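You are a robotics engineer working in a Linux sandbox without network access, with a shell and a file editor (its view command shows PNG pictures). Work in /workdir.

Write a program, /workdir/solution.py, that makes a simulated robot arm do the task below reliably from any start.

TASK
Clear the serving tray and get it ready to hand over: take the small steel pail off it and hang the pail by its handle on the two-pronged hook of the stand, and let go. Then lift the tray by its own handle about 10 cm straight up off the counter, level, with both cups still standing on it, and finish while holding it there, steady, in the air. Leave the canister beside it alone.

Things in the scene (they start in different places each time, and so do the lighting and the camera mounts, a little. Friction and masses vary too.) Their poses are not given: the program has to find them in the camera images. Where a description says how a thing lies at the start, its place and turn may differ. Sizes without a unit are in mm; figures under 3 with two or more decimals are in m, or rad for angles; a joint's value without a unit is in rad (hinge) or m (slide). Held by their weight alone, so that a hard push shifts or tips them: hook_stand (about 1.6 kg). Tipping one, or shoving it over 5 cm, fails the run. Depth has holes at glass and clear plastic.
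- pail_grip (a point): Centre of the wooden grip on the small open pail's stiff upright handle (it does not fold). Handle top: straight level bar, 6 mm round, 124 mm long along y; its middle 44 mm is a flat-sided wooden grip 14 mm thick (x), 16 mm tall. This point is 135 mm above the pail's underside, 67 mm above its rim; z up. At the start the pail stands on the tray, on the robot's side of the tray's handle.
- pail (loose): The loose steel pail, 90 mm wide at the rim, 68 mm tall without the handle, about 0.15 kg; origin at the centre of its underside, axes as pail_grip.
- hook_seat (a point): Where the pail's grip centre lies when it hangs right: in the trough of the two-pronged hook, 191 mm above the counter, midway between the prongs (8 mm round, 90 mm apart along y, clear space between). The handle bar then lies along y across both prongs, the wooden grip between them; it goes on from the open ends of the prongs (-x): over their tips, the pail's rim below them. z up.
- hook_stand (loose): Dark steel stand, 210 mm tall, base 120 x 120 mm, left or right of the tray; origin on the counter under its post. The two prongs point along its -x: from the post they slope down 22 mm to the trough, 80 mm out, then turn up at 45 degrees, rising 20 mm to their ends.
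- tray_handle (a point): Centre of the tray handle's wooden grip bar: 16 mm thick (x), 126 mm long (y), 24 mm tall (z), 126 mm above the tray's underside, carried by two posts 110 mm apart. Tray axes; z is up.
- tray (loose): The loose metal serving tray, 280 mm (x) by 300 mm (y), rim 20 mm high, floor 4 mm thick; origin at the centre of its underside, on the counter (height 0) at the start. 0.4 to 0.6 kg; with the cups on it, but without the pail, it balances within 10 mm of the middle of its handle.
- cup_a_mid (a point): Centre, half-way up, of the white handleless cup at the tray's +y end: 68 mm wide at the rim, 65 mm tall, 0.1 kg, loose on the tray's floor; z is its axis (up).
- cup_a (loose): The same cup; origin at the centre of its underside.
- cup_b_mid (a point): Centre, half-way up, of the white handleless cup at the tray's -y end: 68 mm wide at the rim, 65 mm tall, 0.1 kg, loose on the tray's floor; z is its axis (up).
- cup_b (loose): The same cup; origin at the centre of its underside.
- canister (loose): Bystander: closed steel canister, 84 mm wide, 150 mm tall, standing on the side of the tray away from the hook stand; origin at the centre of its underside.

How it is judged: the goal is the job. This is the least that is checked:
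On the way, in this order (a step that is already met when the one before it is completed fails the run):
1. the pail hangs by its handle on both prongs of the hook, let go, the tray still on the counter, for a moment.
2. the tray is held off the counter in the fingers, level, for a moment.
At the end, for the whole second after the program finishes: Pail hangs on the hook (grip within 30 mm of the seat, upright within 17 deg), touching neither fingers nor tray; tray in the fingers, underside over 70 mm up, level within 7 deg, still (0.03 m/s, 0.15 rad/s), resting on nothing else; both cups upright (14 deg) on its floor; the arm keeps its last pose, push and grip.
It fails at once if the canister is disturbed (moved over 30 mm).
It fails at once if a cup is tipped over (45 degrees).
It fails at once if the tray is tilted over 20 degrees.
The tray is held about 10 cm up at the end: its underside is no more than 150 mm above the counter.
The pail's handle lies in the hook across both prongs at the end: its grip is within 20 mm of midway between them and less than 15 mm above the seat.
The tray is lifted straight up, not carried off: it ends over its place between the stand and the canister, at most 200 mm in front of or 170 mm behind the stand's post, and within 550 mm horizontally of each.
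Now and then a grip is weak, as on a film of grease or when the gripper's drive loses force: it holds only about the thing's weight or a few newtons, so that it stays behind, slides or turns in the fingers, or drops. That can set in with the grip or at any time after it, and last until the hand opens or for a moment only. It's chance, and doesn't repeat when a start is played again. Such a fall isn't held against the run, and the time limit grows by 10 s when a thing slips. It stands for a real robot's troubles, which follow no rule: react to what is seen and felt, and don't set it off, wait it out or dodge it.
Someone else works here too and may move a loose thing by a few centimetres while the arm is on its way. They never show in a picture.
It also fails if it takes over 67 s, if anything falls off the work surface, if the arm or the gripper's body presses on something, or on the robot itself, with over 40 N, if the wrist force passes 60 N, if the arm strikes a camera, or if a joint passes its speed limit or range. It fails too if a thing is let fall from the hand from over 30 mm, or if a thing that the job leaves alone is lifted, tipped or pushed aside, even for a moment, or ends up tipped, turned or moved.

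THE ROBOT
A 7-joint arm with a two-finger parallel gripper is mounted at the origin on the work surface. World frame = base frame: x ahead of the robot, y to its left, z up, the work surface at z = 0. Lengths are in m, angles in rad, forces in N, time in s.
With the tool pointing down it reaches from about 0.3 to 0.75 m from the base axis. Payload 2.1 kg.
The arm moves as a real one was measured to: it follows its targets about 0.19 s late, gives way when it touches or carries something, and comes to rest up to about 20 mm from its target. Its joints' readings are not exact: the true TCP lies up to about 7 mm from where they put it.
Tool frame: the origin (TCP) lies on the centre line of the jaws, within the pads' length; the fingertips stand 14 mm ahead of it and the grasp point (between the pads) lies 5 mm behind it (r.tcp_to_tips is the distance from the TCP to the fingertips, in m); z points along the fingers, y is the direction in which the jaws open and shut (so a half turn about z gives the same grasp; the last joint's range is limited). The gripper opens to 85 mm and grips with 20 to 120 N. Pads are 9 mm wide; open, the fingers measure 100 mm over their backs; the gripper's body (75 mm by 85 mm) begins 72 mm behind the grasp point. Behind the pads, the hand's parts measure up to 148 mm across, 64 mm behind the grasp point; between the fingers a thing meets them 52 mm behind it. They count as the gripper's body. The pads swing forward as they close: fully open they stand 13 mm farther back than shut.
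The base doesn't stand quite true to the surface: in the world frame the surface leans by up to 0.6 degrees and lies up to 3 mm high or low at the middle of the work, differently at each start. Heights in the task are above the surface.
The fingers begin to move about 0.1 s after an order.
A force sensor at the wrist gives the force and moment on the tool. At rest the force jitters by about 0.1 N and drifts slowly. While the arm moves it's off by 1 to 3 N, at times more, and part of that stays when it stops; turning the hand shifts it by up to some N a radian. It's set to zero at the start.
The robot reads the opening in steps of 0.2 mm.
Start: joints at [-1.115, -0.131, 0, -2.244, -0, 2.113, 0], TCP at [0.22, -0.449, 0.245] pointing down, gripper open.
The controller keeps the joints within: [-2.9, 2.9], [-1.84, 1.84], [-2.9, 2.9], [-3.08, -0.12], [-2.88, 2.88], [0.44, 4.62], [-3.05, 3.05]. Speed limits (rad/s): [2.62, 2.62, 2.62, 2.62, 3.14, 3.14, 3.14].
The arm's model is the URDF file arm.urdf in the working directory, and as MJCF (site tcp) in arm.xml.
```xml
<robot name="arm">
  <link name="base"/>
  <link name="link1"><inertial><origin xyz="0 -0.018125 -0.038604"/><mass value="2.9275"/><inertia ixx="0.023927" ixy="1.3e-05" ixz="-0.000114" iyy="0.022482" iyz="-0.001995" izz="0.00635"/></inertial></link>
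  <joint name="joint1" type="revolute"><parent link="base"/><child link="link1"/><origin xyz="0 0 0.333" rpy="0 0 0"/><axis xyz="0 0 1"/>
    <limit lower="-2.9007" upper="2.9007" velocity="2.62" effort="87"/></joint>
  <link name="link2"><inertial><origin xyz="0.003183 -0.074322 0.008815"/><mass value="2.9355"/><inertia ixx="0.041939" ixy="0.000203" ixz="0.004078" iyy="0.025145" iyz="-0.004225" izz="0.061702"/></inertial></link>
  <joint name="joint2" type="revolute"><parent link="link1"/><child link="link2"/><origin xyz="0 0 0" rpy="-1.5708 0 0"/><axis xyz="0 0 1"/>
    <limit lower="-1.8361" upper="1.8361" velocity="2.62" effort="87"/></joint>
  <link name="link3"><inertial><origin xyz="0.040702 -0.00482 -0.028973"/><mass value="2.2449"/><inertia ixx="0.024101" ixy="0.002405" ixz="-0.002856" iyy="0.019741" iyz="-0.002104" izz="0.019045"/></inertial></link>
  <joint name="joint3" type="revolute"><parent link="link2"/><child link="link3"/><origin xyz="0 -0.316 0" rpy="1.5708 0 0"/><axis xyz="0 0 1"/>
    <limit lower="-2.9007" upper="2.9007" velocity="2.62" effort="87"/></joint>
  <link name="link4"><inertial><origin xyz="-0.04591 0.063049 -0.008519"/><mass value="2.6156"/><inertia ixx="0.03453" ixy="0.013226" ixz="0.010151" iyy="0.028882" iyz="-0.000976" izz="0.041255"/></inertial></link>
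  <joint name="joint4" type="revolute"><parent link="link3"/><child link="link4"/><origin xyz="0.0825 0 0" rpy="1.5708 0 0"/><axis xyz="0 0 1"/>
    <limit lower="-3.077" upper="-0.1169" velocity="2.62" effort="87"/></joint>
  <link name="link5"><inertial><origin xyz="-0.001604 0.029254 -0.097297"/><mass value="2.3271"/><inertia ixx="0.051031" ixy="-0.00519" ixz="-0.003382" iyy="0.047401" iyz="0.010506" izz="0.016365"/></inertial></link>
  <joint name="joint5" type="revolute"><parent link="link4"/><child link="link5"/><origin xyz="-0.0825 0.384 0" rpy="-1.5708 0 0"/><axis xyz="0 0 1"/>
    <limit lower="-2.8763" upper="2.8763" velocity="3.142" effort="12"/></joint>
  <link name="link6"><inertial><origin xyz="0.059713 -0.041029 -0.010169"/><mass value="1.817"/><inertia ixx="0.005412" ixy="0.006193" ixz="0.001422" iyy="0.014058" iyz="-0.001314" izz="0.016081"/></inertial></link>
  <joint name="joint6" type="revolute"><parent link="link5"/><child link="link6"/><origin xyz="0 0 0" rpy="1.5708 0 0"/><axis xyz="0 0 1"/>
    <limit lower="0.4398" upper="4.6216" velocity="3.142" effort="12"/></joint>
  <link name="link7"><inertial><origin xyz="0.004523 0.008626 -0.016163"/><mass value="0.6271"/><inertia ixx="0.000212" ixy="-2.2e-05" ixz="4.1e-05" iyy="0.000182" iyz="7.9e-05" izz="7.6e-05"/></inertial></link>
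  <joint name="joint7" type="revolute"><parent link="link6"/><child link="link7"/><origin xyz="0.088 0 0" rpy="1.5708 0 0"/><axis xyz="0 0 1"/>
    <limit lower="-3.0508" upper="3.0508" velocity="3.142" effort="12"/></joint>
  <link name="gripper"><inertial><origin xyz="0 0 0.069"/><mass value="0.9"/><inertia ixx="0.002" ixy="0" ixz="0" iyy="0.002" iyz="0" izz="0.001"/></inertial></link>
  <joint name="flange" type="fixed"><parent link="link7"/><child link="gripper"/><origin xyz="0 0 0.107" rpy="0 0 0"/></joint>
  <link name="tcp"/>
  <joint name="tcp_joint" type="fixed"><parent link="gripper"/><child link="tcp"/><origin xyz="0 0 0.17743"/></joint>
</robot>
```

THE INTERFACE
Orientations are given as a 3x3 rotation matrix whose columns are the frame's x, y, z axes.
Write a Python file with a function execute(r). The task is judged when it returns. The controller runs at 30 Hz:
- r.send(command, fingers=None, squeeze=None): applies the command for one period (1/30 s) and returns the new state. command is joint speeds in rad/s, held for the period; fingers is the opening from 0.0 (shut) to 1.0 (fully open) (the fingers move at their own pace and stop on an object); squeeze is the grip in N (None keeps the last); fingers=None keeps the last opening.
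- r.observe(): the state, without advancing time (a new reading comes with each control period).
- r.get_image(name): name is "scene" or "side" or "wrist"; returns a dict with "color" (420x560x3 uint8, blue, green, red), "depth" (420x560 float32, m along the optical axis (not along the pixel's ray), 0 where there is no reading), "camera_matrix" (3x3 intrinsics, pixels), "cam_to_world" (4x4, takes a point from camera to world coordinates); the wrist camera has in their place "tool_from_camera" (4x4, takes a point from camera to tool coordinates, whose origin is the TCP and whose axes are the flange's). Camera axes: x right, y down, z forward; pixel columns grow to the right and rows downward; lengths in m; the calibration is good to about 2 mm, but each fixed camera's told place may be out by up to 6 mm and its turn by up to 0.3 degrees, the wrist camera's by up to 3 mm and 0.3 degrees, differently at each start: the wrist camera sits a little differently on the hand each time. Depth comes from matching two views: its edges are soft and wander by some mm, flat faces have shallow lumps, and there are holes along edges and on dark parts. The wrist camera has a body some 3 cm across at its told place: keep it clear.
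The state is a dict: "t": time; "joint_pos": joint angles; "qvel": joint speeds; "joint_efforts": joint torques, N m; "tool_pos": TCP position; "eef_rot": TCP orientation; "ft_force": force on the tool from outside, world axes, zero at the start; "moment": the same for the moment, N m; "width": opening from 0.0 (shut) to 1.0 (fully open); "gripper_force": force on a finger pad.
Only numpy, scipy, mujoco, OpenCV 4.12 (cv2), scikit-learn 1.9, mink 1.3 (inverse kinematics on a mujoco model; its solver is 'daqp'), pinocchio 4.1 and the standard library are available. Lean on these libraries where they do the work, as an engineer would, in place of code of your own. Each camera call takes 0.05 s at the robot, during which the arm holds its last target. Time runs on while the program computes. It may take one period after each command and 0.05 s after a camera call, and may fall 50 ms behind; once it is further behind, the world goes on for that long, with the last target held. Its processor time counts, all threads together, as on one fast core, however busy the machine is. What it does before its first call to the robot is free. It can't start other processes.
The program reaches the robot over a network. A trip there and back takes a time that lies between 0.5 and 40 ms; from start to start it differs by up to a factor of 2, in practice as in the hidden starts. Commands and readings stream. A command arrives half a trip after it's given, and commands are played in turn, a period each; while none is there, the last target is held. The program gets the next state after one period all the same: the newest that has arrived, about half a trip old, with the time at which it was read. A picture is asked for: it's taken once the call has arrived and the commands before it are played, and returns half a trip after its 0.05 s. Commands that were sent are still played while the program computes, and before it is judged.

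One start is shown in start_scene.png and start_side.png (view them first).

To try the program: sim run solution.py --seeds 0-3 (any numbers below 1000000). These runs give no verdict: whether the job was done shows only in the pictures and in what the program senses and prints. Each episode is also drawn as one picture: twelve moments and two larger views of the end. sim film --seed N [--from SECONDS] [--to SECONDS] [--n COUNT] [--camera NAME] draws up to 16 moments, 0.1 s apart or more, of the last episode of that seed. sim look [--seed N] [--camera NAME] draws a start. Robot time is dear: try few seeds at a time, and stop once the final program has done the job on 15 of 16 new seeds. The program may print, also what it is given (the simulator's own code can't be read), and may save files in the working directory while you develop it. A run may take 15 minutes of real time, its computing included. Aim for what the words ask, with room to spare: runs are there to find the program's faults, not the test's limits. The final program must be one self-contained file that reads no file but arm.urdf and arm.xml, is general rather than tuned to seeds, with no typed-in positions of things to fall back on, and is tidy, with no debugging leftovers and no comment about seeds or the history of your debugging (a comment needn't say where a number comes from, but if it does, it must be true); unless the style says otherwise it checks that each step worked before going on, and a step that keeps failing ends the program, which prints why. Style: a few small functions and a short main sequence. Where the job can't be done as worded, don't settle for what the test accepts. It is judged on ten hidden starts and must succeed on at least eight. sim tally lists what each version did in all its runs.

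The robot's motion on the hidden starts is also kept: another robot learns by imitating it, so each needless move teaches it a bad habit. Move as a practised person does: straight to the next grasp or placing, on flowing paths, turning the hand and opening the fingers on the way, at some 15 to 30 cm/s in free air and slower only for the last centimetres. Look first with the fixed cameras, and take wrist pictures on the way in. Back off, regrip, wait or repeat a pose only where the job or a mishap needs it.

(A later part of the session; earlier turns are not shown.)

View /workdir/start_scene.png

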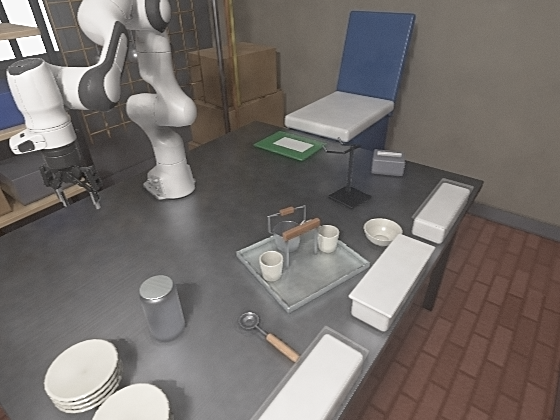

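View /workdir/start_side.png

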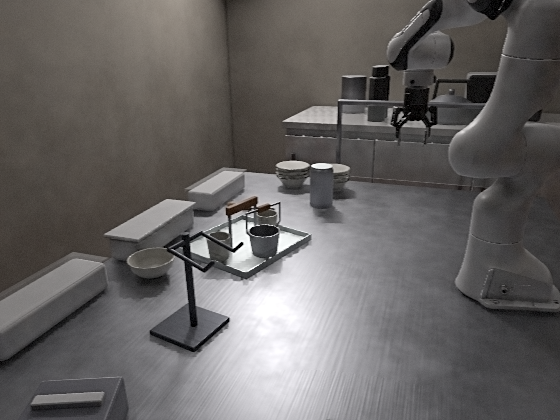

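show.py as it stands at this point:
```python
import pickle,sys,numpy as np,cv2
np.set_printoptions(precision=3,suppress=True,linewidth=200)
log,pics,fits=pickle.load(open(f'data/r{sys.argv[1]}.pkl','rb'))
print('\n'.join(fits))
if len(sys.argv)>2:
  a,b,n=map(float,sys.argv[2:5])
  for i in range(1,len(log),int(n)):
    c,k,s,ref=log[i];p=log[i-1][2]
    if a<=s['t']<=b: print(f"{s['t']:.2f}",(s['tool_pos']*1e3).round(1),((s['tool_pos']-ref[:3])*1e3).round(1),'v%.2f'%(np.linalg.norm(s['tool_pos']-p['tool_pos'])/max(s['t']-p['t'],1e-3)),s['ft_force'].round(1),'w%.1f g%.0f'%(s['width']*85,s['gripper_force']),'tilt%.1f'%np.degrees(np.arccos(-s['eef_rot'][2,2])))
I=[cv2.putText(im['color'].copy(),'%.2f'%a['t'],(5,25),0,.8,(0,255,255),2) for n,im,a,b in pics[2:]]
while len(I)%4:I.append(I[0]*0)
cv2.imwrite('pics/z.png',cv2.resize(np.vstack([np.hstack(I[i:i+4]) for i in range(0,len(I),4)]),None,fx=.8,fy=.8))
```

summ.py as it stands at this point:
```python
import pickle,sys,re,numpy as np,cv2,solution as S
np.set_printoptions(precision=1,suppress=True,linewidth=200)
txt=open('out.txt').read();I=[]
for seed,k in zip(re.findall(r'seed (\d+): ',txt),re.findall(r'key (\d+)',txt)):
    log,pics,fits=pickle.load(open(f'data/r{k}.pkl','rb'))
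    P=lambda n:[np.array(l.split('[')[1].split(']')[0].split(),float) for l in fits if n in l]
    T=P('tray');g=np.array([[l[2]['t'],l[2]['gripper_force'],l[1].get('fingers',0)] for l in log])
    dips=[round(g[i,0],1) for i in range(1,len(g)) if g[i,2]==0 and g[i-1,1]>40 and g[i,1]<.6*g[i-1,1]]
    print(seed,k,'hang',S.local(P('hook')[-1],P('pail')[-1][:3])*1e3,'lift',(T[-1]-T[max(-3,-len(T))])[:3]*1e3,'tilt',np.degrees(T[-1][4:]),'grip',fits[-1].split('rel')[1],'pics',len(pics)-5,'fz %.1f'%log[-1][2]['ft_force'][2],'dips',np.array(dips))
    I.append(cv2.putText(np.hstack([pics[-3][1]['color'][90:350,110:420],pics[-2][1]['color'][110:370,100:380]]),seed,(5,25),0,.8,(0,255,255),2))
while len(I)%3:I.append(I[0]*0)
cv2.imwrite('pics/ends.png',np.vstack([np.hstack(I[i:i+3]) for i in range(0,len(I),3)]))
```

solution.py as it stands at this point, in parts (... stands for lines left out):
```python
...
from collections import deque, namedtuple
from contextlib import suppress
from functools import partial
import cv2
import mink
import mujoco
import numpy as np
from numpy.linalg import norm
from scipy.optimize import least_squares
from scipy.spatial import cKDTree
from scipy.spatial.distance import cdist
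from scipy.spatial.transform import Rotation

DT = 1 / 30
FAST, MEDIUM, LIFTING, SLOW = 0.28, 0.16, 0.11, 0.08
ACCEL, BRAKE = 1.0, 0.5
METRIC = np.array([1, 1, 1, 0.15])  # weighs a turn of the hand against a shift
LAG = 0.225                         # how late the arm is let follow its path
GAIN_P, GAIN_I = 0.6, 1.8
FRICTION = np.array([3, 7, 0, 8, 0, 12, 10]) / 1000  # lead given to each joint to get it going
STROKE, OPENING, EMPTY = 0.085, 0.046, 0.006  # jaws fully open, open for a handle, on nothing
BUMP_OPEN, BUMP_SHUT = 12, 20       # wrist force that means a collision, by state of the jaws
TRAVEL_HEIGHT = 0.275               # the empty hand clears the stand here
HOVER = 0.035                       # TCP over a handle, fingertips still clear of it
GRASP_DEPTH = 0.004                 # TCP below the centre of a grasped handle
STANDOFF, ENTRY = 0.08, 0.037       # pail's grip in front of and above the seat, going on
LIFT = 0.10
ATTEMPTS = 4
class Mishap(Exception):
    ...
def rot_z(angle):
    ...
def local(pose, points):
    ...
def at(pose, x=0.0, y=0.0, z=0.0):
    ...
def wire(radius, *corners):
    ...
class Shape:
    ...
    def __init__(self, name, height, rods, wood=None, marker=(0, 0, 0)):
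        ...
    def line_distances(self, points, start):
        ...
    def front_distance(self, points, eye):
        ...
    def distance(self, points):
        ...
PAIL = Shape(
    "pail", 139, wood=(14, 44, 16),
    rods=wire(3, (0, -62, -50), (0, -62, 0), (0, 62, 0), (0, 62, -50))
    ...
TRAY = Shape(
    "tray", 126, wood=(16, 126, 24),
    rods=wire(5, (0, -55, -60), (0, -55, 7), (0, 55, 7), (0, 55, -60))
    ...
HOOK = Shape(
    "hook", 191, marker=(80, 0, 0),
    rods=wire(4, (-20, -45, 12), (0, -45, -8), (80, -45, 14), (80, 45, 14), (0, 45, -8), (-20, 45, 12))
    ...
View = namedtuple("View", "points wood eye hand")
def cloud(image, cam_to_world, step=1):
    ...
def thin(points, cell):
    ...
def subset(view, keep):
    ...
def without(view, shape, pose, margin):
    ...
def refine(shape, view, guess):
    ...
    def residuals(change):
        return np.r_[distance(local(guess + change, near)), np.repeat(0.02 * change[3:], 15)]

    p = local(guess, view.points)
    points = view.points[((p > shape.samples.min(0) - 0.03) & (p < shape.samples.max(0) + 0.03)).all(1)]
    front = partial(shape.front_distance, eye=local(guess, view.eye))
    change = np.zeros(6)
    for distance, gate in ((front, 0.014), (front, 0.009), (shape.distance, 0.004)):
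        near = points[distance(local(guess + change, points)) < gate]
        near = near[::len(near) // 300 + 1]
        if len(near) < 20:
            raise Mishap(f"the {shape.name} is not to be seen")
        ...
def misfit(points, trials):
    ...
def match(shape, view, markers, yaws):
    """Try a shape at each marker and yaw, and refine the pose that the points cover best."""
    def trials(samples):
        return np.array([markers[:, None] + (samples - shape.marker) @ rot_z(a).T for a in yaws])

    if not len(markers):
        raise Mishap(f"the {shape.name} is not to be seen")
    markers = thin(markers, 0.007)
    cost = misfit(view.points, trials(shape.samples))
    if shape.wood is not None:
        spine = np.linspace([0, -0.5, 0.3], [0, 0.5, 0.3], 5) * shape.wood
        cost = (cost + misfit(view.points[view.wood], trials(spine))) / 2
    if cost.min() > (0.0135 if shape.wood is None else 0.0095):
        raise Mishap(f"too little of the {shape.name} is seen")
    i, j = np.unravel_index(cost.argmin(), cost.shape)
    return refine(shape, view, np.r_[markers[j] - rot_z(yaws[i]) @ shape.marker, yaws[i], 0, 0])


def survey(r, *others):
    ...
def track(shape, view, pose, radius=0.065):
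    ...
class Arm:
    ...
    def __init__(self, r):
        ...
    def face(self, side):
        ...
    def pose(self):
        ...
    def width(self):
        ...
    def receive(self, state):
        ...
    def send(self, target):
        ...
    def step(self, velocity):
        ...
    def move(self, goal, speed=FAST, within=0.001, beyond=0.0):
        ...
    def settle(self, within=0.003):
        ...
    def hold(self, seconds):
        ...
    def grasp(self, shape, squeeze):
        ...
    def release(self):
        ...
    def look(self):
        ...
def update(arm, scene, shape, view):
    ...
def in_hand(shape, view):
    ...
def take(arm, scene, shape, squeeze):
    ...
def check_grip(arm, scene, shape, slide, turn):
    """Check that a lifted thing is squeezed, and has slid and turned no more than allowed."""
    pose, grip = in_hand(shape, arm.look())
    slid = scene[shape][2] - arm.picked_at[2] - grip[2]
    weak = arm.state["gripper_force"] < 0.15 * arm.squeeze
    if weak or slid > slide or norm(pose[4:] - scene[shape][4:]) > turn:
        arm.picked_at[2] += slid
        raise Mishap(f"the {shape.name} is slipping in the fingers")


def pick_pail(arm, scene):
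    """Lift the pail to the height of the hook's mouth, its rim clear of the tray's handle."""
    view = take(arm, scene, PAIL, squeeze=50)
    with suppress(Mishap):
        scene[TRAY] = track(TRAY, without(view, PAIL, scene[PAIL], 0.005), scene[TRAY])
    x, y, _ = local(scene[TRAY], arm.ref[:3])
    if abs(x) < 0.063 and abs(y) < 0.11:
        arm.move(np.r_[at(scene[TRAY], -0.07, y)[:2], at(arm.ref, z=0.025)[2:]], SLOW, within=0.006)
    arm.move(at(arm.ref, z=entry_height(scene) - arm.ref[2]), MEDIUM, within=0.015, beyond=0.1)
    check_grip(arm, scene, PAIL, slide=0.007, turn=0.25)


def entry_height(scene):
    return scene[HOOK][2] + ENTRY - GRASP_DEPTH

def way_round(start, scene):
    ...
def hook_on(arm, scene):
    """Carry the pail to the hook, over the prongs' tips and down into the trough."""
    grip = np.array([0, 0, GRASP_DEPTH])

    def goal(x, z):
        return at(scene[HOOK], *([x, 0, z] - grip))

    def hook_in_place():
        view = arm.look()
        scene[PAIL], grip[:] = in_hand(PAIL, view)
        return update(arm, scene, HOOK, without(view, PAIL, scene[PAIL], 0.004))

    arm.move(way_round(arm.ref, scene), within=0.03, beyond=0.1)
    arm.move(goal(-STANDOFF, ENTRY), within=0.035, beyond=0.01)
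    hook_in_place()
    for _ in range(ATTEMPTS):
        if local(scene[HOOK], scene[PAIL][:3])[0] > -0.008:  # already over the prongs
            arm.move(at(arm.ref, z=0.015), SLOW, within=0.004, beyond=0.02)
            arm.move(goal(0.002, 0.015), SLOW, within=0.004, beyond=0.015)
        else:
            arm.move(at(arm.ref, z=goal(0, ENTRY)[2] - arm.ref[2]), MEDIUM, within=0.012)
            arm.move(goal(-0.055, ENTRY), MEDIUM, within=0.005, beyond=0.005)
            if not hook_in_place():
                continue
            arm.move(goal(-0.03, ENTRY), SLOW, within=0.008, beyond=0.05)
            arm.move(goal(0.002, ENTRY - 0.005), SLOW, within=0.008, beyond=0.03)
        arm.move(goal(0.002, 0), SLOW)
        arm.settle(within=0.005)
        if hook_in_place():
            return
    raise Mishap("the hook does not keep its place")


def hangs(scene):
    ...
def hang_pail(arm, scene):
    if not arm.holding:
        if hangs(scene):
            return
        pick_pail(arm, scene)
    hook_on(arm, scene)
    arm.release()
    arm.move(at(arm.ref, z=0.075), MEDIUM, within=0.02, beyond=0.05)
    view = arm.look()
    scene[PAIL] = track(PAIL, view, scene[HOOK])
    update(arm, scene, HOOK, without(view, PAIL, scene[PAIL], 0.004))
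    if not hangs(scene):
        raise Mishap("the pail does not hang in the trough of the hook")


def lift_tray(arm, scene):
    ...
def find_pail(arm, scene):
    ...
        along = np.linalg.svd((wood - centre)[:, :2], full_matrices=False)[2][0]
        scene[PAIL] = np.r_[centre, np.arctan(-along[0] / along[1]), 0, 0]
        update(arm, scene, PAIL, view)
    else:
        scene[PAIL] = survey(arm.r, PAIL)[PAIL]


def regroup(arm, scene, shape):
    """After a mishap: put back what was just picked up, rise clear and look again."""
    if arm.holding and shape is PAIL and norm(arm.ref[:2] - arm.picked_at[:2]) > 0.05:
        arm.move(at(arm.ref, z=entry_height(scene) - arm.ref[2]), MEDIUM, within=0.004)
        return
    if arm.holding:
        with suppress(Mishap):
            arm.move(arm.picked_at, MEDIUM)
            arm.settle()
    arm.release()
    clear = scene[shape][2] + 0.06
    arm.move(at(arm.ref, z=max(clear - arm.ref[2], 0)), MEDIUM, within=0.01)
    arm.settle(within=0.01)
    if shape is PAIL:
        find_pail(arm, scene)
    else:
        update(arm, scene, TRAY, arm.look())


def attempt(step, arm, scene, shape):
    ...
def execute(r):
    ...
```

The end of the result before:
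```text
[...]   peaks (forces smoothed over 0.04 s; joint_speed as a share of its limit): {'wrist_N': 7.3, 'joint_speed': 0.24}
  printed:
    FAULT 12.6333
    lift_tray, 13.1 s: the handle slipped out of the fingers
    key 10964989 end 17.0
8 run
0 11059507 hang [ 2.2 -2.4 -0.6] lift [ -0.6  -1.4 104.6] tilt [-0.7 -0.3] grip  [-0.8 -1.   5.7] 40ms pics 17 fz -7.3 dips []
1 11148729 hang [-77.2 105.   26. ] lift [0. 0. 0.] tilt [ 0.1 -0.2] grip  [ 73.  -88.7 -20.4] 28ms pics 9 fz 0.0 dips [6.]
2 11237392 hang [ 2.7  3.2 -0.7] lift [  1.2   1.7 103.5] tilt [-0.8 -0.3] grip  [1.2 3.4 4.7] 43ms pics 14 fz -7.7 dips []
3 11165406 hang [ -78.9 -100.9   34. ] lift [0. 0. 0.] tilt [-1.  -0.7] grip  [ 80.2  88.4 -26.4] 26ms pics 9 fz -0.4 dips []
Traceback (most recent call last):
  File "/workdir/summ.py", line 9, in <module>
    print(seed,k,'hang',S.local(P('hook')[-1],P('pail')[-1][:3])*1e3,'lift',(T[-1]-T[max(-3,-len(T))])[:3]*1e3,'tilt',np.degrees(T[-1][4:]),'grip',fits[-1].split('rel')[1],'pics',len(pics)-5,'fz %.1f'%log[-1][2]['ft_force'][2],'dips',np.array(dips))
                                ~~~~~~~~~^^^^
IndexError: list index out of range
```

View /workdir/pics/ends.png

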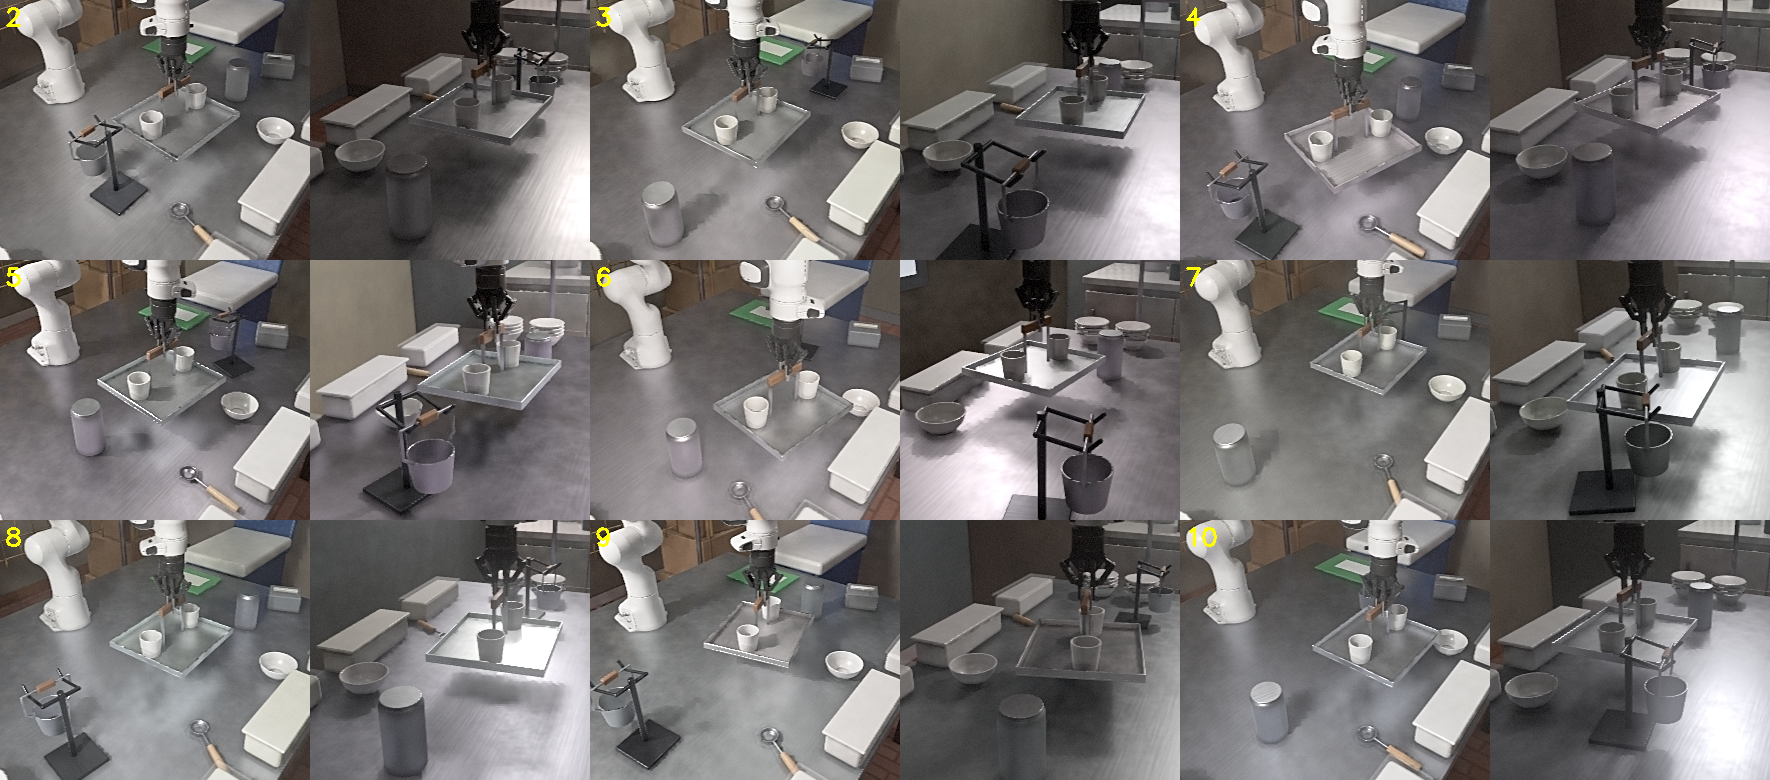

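```bash
cd /workdir; sed -i "s/for l in fits if n in l\]/for l in fits if n in l] or [np.zeros(6)]/" summ.py; python3 summ.py; python3 show.py 11148729 5.8 7 1 | tail -30; python3 show.py 11122836 13.5 16 2 | tail -32;python3 show.py 11265314 >/dev/null
```

View /workdir/pics/ends.png

```text
0 11059507 hang [ 2.2 -2.4 -0.6] lift [ -0.6  -1.4 104.6] tilt [-0.7 -0.3] grip  [-0.8 -1.   5.7] 40ms pics 17 fz -7.3 dips []
1 11148729 hang [-77.2 105.   26. ] lift [0. 0. 0.] tilt [ 0.1 -0.2] grip  [ 73.  -88.7 -20.4] 28ms pics 9 fz 0.0 dips [6.]
2 11237392 hang [ 2.7  3.2 -0.7] lift [  1.2   1.7 103.5] tilt [-0.8 -0.3] grip  [1.2 3.4 4.7] 43ms pics 14 fz -7.7 dips []
3 11165406 hang [ -78.9 -100.9   34. ] lift [0. 0. 0.] tilt [-1.  -0.7] grip  [ 80.2  88.4 -26.4] 26ms pics 9 fz -0.4 dips []
4 11265314 hang [523.7 -47.  188. ] lift [0. 0. 0.] tilt [-0.5 -0.6] grip  [ 2.3  1.5 -5.2] 32ms pics 13 fz 0.2 dips []
5 11122836 hang [ 2.8 -0.3 -0.9] lift [ -0.3   0.3 101.3] tilt [-0.4 -0.1] grip  [-0.3  2.2  3.3] 43ms pics 17 fz -6.8 dips [13.8]
6 11131023 hang [ 2.3 -2.4 -0.7] lift [ -0.5   1.6 104. ] tilt [-0.4 -0.5] grip  [-0.5  1.9  4.9] 36ms pics 17 fz -7.7 dips [15. 15.]
7 10964989 hang [ 1.8 -3.5 -0.4] lift [  0.9  -2.5 102.5] tilt [-0.6  0. ] grip  [0.9 0.2 4.5] 35ms pics 17 fz -6.2 dips [12.8 12.8]
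4.24 tray [ 0.5812  0.0364  0.1298  0.0952  0.0019 -0.0034] rel [86.9 11.  -8.7] 49ms
4.78 pail [ 0.497   0.029   0.1718  0.055  -0.0093 -0.001 ] rel [-1.4  2.8 -5.8] 30ms
6.01 pail [ 0.4754 -0.1922  0.2207 -0.0856 -0.0066 -0.0032] rel [-1.1 18.8  4.7] 30ms
6.01 hook [ 0.5494 -0.2997  0.1955 -0.0292  0.0053 -0.0114] rel [ 73.  -88.7 -20.4] 28ms
5.81 [ 479.7 -156.3  220.3] [ 0.4 62.9  1.9] v0.26 [-1.5 -0.2 -1.7] w11.9 g49 tilt0.1
5.84 [ 479.1 -165.   219.5] [ 0.4 63.6  1.3] v0.26 [-0.4  0.1 -1.3] w11.9 g49 tilt0.1
5.88 [ 478.5 -173.8  218.7] [ 0.4 63.7  0.5] v0.27 [-1.  -0.1 -1.3] w11.9 g49 tilt0.0
5.91 [ 478.  -182.9  217.9] [ 0.3 63.1 -0.2] v0.27 [-1.9  1.1 -2.3] w11.9 g49 tilt0.0
5.94 [ 477.4 -192.1  217.1] [ 0.2 61.7 -1. ] v0.28 [-1.4  0.1 -2.1] w11.9 g49 tilt0.0
6.04 [ 476.1 -220.5  215.6] [-1.3 40.4 -2.8] v0.28 [-0.9 -1.7 -0.7] w13.3 g15 tilt0.0
6.08 [ 475.8 -229.4  215.4] [-2.4 37.7 -3.5] v0.27 [-0.5 -2.9  0.9] w17.9 g0 tilt0.1
6.11 [ 475.6 -237.4  215.4] [-4.1 35.2 -4.3] v0.24 [-1.3 -0.8 -0.1] w19.8 g0 tilt0.1
6.14 [ 475.5 -244.2  215.6] [-6.4 33.2 -5.3] v0.20 [-0.8 -0.8 -0.1] w20.0 g0 tilt0.1
6.17 [ 475.5 -250.   216. ] [-8.7 31.8 -6.2] v0.18 [-1.6 -1.1 -0.2] w20.0 g0 tilt0.1
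6.21 [ 475.8 -255.2  216.8] [-11.   31.   -6.8] v0.16 [-1.5 -0.4  0.1] w20.0 g0 tilt0.1
6.24 [ 476.4 -260.   217.8] [-13.   30.3  -7.2] v0.15 [-1.5  0.2  0.2] w20.0 g0 tilt0.1
6.28 [ 477.4 -264.6  219.1] [-14.4  29.5  -7.2] v0.14 [-1.4 -0.2  0.3] w20.0 g0 tilt0.1
6.31 [ 478.7 -269.   220.6] [-15.1  28.1  -6.7] v0.15 [-1.1 -0.6 -0.6] w18.6 g0 tilt0.1
6.34 [ 480.3 -273.2  222.3] [-15.   26.2  -5.8] v0.14 [-2.2 -0.7 -0.7] w14.0 g0 tilt0.2
6.66 [ 495.5 -294.   227.9] [ 0.2  5.4 -0.2] v0.08 [-0.7 -0.8 -0.1] w0.0 g0 tilt0.1
6.69 [ 496.  -294.3  227.4] [ 0.7  5.1 -0.7] v0.02 [-0.8 -0.7  0.6] w0.0 g0 tilt0.1
6.72 [ 496.3 -294.4  227. ] [ 1.   5.  -1.1] v0.02 [-0.7 -0.8  0.4] w0.0 g0 tilt0.0
6.76 [ 496.5 -294.5  226.6] [ 1.2  4.9 -1.5] v0.01 [-0.6 -0.3  0.2] w0.0 g0 tilt0.0
6.79 [ 496.6 -294.6  226.3] [ 1.3  4.9 -1.8] v0.01 [-0.6 -0.3 -0.2] w0.0 g0 tilt0.1
6.83 [ 496.7 -294.6  226.1] [ 1.4  4.9 -2. ] v0.01 [-0.8 -0.3  0. ] w0.0 g0 tilt0.1
6.86 [ 496.7 -294.6  226.1] [ 1.4  4.9 -2.1] v0.00 [-0.7  0.  -0.1] w0.0 g0 tilt0.1
6.89 [ 496.7 -294.6  226.1] [ 1.4  4.9 -2. ] v0.00 [-0.9 -0.4  0. ] w0.0 g0 tilt0.1
6.92 [ 496.7 -294.6  226.1] [ 1.4  4.9 -2. ] v0.00 [-0.8 -0.1 -0. ] w0.0 g0 tilt0.1
6.96 [ 496.7 -294.6  226.2] [ 1.4  4.9 -1.9] v0.00 [-1.   0.   0.1] w0.0 g0 tilt0.1
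6.99 [ 496.7 -294.6  226.3] [ 1.4  4.8 -1.8] v0.00 [-0.8 -0.2 -0.1] w0.0 g0 tilt0.1
13.67 [532.9 -11.7 129.5] [  2.2   2.1 -33.9] v0.07 [-0.2 -2.3 -8.3] w12.7 g98 tilt0.2
13.73 [533.4 -11.8 135.8] [  2.6   2.1 -34.9] v0.10 [ 0.6 -3.  -7.6] w13.4 g76 tilt0.2
13.80 [534.3 -11.9 145.2] [  3.5   2.  -32.9] v0.16 [-0.3 -2.3 -1.8] w19.8 g0 tilt0.2
13.94 [536.9 -12.3 175.4] [ 6.1  1.5 -8.8] v0.22 [ 0.8 -2.2  0.3] w20.0 g0 tilt0.9
14.01 [536.9 -12.5 188.4] [6.1 1.  2.4] v0.18 [ 0.3 -1.8  1.9] w20.0 g0 tilt1.3
14.07 [535.9 -12.6 196.8] [ 5.1  0.6 13.4] v0.11 [-0.8 -2.1  1.3] w20.0 g0 tilt1.5
14.14 [534.5 -12.6 199.9] [ 3.8  0.1 23.6] v0.03 [-1.1 -1.9  1.9] w20.0 g0 tilt1.5
14.21 [533.  -12.6 197.6] [ 2.3 -0.3 29.6] v0.07 [ 0.5 -1.5  2.5] w20.0 g0 tilt1.2
14.28 [528.6 -12.4 189.6] [-2.  -0.5 27.2] v0.15 [ 0.7 -2.   0.8] w20.0 g0 tilt0.3
14.34 [525.  -12.4 178.4] [-5.6 -0.5 19. ] v0.18 [ 0.1 -2.6 -0.5] w15.4 g0 tilt0.5
14.41 [523.5 -12.3 167.2] [-7.2 -0.6  9.3] v0.16 [ 0.7 -2.2 -0.6] w5.4 g0 tilt1.0
14.47 [524.1 -12.3 158.6] [-6.6 -0.6  0.8] v0.12 [ 0.1 -2.3 -1.5] w0.0 g0 tilt1.1
14.54 [526.1 -12.3 154.1] [-4.6 -0.6 -3.8] v0.06 [-9.8 -2.3 28.5] w0.4 g17 tilt1.0
14.61 [527.8 -12.4 155.4] [-2.9 -0.6 -2.5] v0.03 [ 0.4 -2.1  0.9] w9.6 g0 tilt0.7
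14.68 [528.4 -12.4 155.5] [-2.3 -0.7 -2.3] v0.00 [-0.  -2.1  0.1] w19.6 g0 tilt0.6
14.74 [528.6 -12.4 155.6] [-2.1 -0.7 -2.3] v0.00 [ 0.1 -1.8 -0. ] w29.6 g0 tilt0.5
14.81 [528.7 -12.4 155.6] [-2.  -0.7 -3.4] v0.00 [-0.1 -2.2  0. ] w39.6 g0 tilt0.5
14.88 [528.7 -12.4 155.6] [-1.9 -0.7 -8.9] v0.00 [ 0.2 -2.  -0.1] w45.9 g0 tilt0.5
14.94 [528.8 -12.4 155.7] [ -1.9  -0.7 -17.3] v0.00 [-0.3 -2.1 -0.9] w45.9 g0 tilt0.5
15.01 [529.9 -12.4 157.5] [ -0.7  -0.7 -22. ] v0.05 [ 0.1 -1.4 -0.7] w45.9 g0 tilt0.3
15.07 [532.7 -12.5 162.3] [  2.   -0.8 -19.7] v0.09 [ 0.3 -1.1 -0.7] w45.9 g0 tilt0.2
15.14 [534.8 -12.6 169.1] [  4.2  -0.8 -13.3] v0.11 [ 0.4 -1.7 -0.4] w45.9 g0 tilt0.6
15.21 [535.7 -12.6 176.1] [ 5.1 -0.8 -6.3] v0.10 [-0.4 -2.5  0.2] w45.9 g0 tilt0.8
15.36 [533.4 -12.5 185.9] [ 1.5 -0.4  6.5] v0.05 [ 0.1 -2.3  0.1] w45.9 g0 tilt0.7
15.43 [532.6 -12.5 187.4] [-2.2  0.4 15. ] v0.02 [ 0.1 -2.1  0.7] w45.9 g0 tilt0.7
15.49 [532.4 -12.5 186.8] [-5.4  1.3 21.8] v0.02 [ 0.1 -2.1  0.7] w45.9 g0 tilt0.6
15.63 [532.1 -13.6 178.5] [-6.5  0.6 19.2] v0.08 [-0.3 -2.6 -0.3] w45.9 g0 tilt0.1
15.70 [532.6 -14.3 172.4] [-6.4 -0.  18.5] v0.09 [ 0.2 -2.5 -1.2] w45.9 g0 tilt0.1
15.77 [533.3 -14.7 166.4] [-5.7 -0.5 17.8] v0.09 [-0.  -2.5 -0.1] w45.9 g0 tilt0.3
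15.83 [533.8 -14.9 159.6] [-5.4 -0.6 16.4] v0.11 [ 0.9 -3.1  0.4] w45.9 g0 tilt0.5
15.90 [534.6 -15.  152.3] [-4.6 -0.6 14.4] v0.11 [-0.5 -2.9 -0.4] w45.9 g0 tilt0.7
15.97 [535.6 -15.  145.5] [-3.7 -0.7 12.9] v0.10 [-0.5 -2.4 -0.5] w45.9 g0 tilt0.8
```

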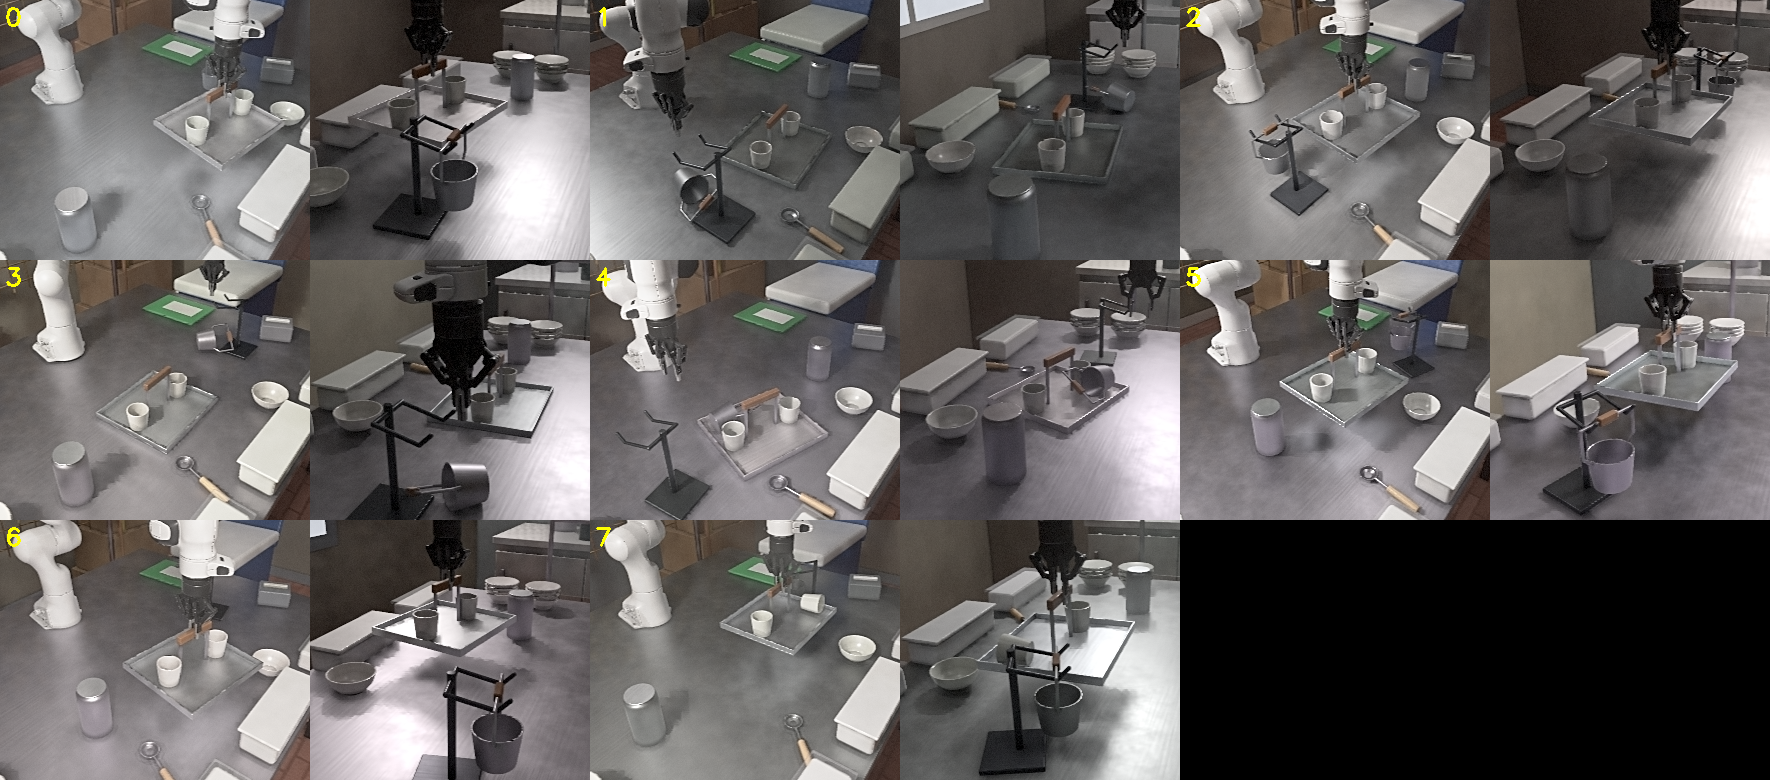

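```bash
cd /workdir; python3 - <<'E'
s=open('solution.py').read()
def rep(a,b):
    global s
    assert a in s,a
    s=s.replace(a,b)
rep("""        if local(scene[HOOK], scene[PAIL][:3])[0] > -0.008:  # already over the prongs
""","""        x, y, _ = local(scene[HOOK], arm.ref[:3]) + grip
        if x > -0.008 and abs(y) < 0.015:  # the hook has moved, both prongs still in the handle
""")
rep("""            arm.move(at(arm.ref, z=goal(0, ENTRY)[2] - arm.ref[2]), MEDIUM, within=0.012)
""","""            if x > -0.045:  # too close to the prongs to line up: back straight out first
                arm.move(at(goal(x, ENTRY), y=y), MEDIUM, within=0.008)
                arm.move(at(goal(-0.05, ENTRY), y=y), MEDIUM, within=0.008)
""")
rep("""        arm.picked_at[2] += slid
""","""        arm.picked_at[2] += slid
        arm.holding = grip[2] + shape.wood[2] / 2 > -arm.r.tcp_to_tips
""")
a=s.index("    if arm.holding and shape is PAIL");b=s.index("    arm.release()\n    clear")
s=s[:a]+'''    with suppress(Mishap):
        if arm.holding and shape is PAIL and norm(arm.ref[:2] - arm.picked_at[:2]) > 0.05:
            arm.move(at(arm.ref, z=entry_height(scene) - arm.ref[2]), MEDIUM, within=0.004)
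            arm.hold(0.15)  # fingers that have lost the pail shut in this time
        elif arm.holding:
            with suppress(Mishap):
                arm.move(arm.picked_at, MEDIUM)
                arm.settle()
            arm.holding = False
    if arm.holding:
        return
'''+s[b:]
a=s.index("def regroup(");b=s.index("    arm.release()\n    clear")
s=s[:a]+'''def regroup(arm, scene, shape):
    """After a mishap: keep a carried pail, or put back what was just picked up and look again."""
    carrying = arm.holding and shape is PAIL and norm(arm.ref[:2] - arm.picked_at[:2]) > 0.05
    with suppress(Mishap):
        if carrying:
            arm.move(at(arm.ref, z=entry_height(scene) - arm.ref[2]), MEDIUM, within=0.004)
            arm.hold(0.15)  # fingers that have lost the pail shut in this time
        elif arm.holding:
            arm.move(arm.picked_at, MEDIUM)
            arm.settle()
    if carrying and arm.holding:
        return
'''+s[b:]
rep('f"the {shape.name} is not to be seen"','f"no upright {shape.name} is to be seen"')
rep("how late the arm is let follow its path","how far behind its path the arm is meant to run")
open('solution.py','w').write(s)
E
cat > fault.py <<'E'
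def _fault(p,k):
    a=_A[0];key=int(p.pics[0][1]['cam_to_world'][0,3]*1e7)
    if not hasattr(p,'n'): p.n=None
    if p.n is None and a.holding:
        d=a.pose()-a.picked_at;tray=a.squeeze>80;h=norm(d[:2]);x=a.pose()[0]
        c={11148729:(not tray and h>.2 and x>.53,5),11165406:(not tray and h>.45 and x>.398,5),11265314:(not tray and d[2]>.03,5),
           11122836:(tray and d[2]>.003,14)}.get(key,(0,0))
        if c[0]: p.n=c[1]+1;print('FAULT',a.state['t'])
    if p.n: p.n-=1;return dict(k,fingers=.02/.085)
    return k
E
cat solution.py tail.py fault.py > devf.py; sim run devf.py --seeds 1,3,4,5,9 | grep -v drawn | tee out.txt; python3 summ.py
```

View /workdir/pics/ends.png

```text
seed 1: ran (16.13 s, 0.25 s of it while the program computed)
  peaks (forces smoothed over 0.04 s; joint_speed as a share of its limit): {'wrist_N': 16.28, 'joint_speed': 0.27}
  printed:
    FAULT 7.2
    hang_pail, 7.6 s: the handle slipped out of the fingers
    hang_pail, 7.7 s: the hand ran into something
    key 11148729 end 13.6167
seed 3: ran (12.37 s, 0.47 s of it while the program computed)
  peaks (forces smoothed over 0.04 s; joint_speed as a share of its limit): {'wrist_N': 2.63, 'joint_speed': 0.27}; upsets: ['hook_stand was moved 25 mm at 6.7 s']
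  printed:
    FAULT 7.4583
    hang_pail, 7.9 s: the handle slipped out of the fingers
    hang_pail, 9.0 s: no upright pail is to be seen
    hang_pail, 9.3 s: no upright pail is to be seen
    hang_pail, 9.6 s: no upright pail is to be seen
    Stopping: hang_pail failed 4 times.
    key 11165406 end 9.825
seed 4: ran (20.56 s, 0.18 s of it while the program computed)
  peaks (forces smoothed over 0.04 s; joint_speed as a share of its limit): {'wrist_N': 8.34, 'joint_speed': 0.39}
  printed:
    FAULT 4.6917
    hang_pail, 5.2 s: the handle slipped out of the fingers
    key 11265314 end 18.025
seed 5: ran (16.37 s, 0.39 s of it while the program computed)
  peaks (forces smoothed over 0.04 s; joint_speed as a share of its limit): {'wrist_N': 7.91, 'joint_speed': 0.31}
  printed:
    FAULT 13.5083
    ^^^^^^^^^^^^^^^
      File "/workdir/devf.py", line 563, in attempt
        return step(arm, scene)
      File "/workdir/devf.py", line 515, in lift_tray
        check_grip(arm, scene, TRAY, slide=0.006, turn=0.08)
        ~~~~~~~~~~^^^^^^^^^^^^^^^^^^^^^^^^^^^^^^^^^^^^^^^^^^
      File "/workdir/devf.py", line 416, in check_grip
        arm.holding = grip[2] + shape.wood[2] / 2 > -arm.r.tcp_to_tips
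                                                     ^^^^^^^^^^^^^^^^^
    AttributeError: '_P' object has no attribute 'tcp_to_tips'
    
    key 11122836 end 13.7833
seed 9: ran (17.57 s, 0.32 s of it while the program computed)
  peaks (forces smoothed over 0.04 s; joint_speed as a share of its limit): {'wrist_N': 8.88, 'joint_speed': 0.29}
  printed:
    key 11185270 end 15.0333
5 run
1 11148729 hang [ 5.2 -4.7 -1.6] lift [ -2.    0.9 102.3] tilt [-0.1 -0.8] grip  [-1.9  3.2  3.8] 39ms pics 12 fz -7.5 dips [7.3]
3 11165406 hang [-71.  -27.9  34.8] lift [0. 0. 0.] tilt [-1.  -0.7] grip  [ 67.3  24.8 -29.2] 27ms pics 15 fz -0.1 dips []
4 11265314 hang [ 2.4 -2.6 -0.4] lift [  1.1   0.8 104.5] tilt [-0.4 -0.9] grip  [1.7 3.8 4.3] 41ms pics 18 fz -7.0 dips [4.8]
5 11122836 hang [ 2.  -1.  -0.5] lift [0.3 0.8 3.5] tilt [-0.5 -0.1] grip  [ -4.7  -0.  -34.2] 30ms pics 12 fz 0.1 dips [13.7]
9 11185270 hang [ 2.1 -3.4 -0.8] lift [  0.9   1.2 102.9] tilt [-0.4 -0.5] grip  [0.9 2.9 3.8] 41ms pics 13 fz -7.6 dips []
```

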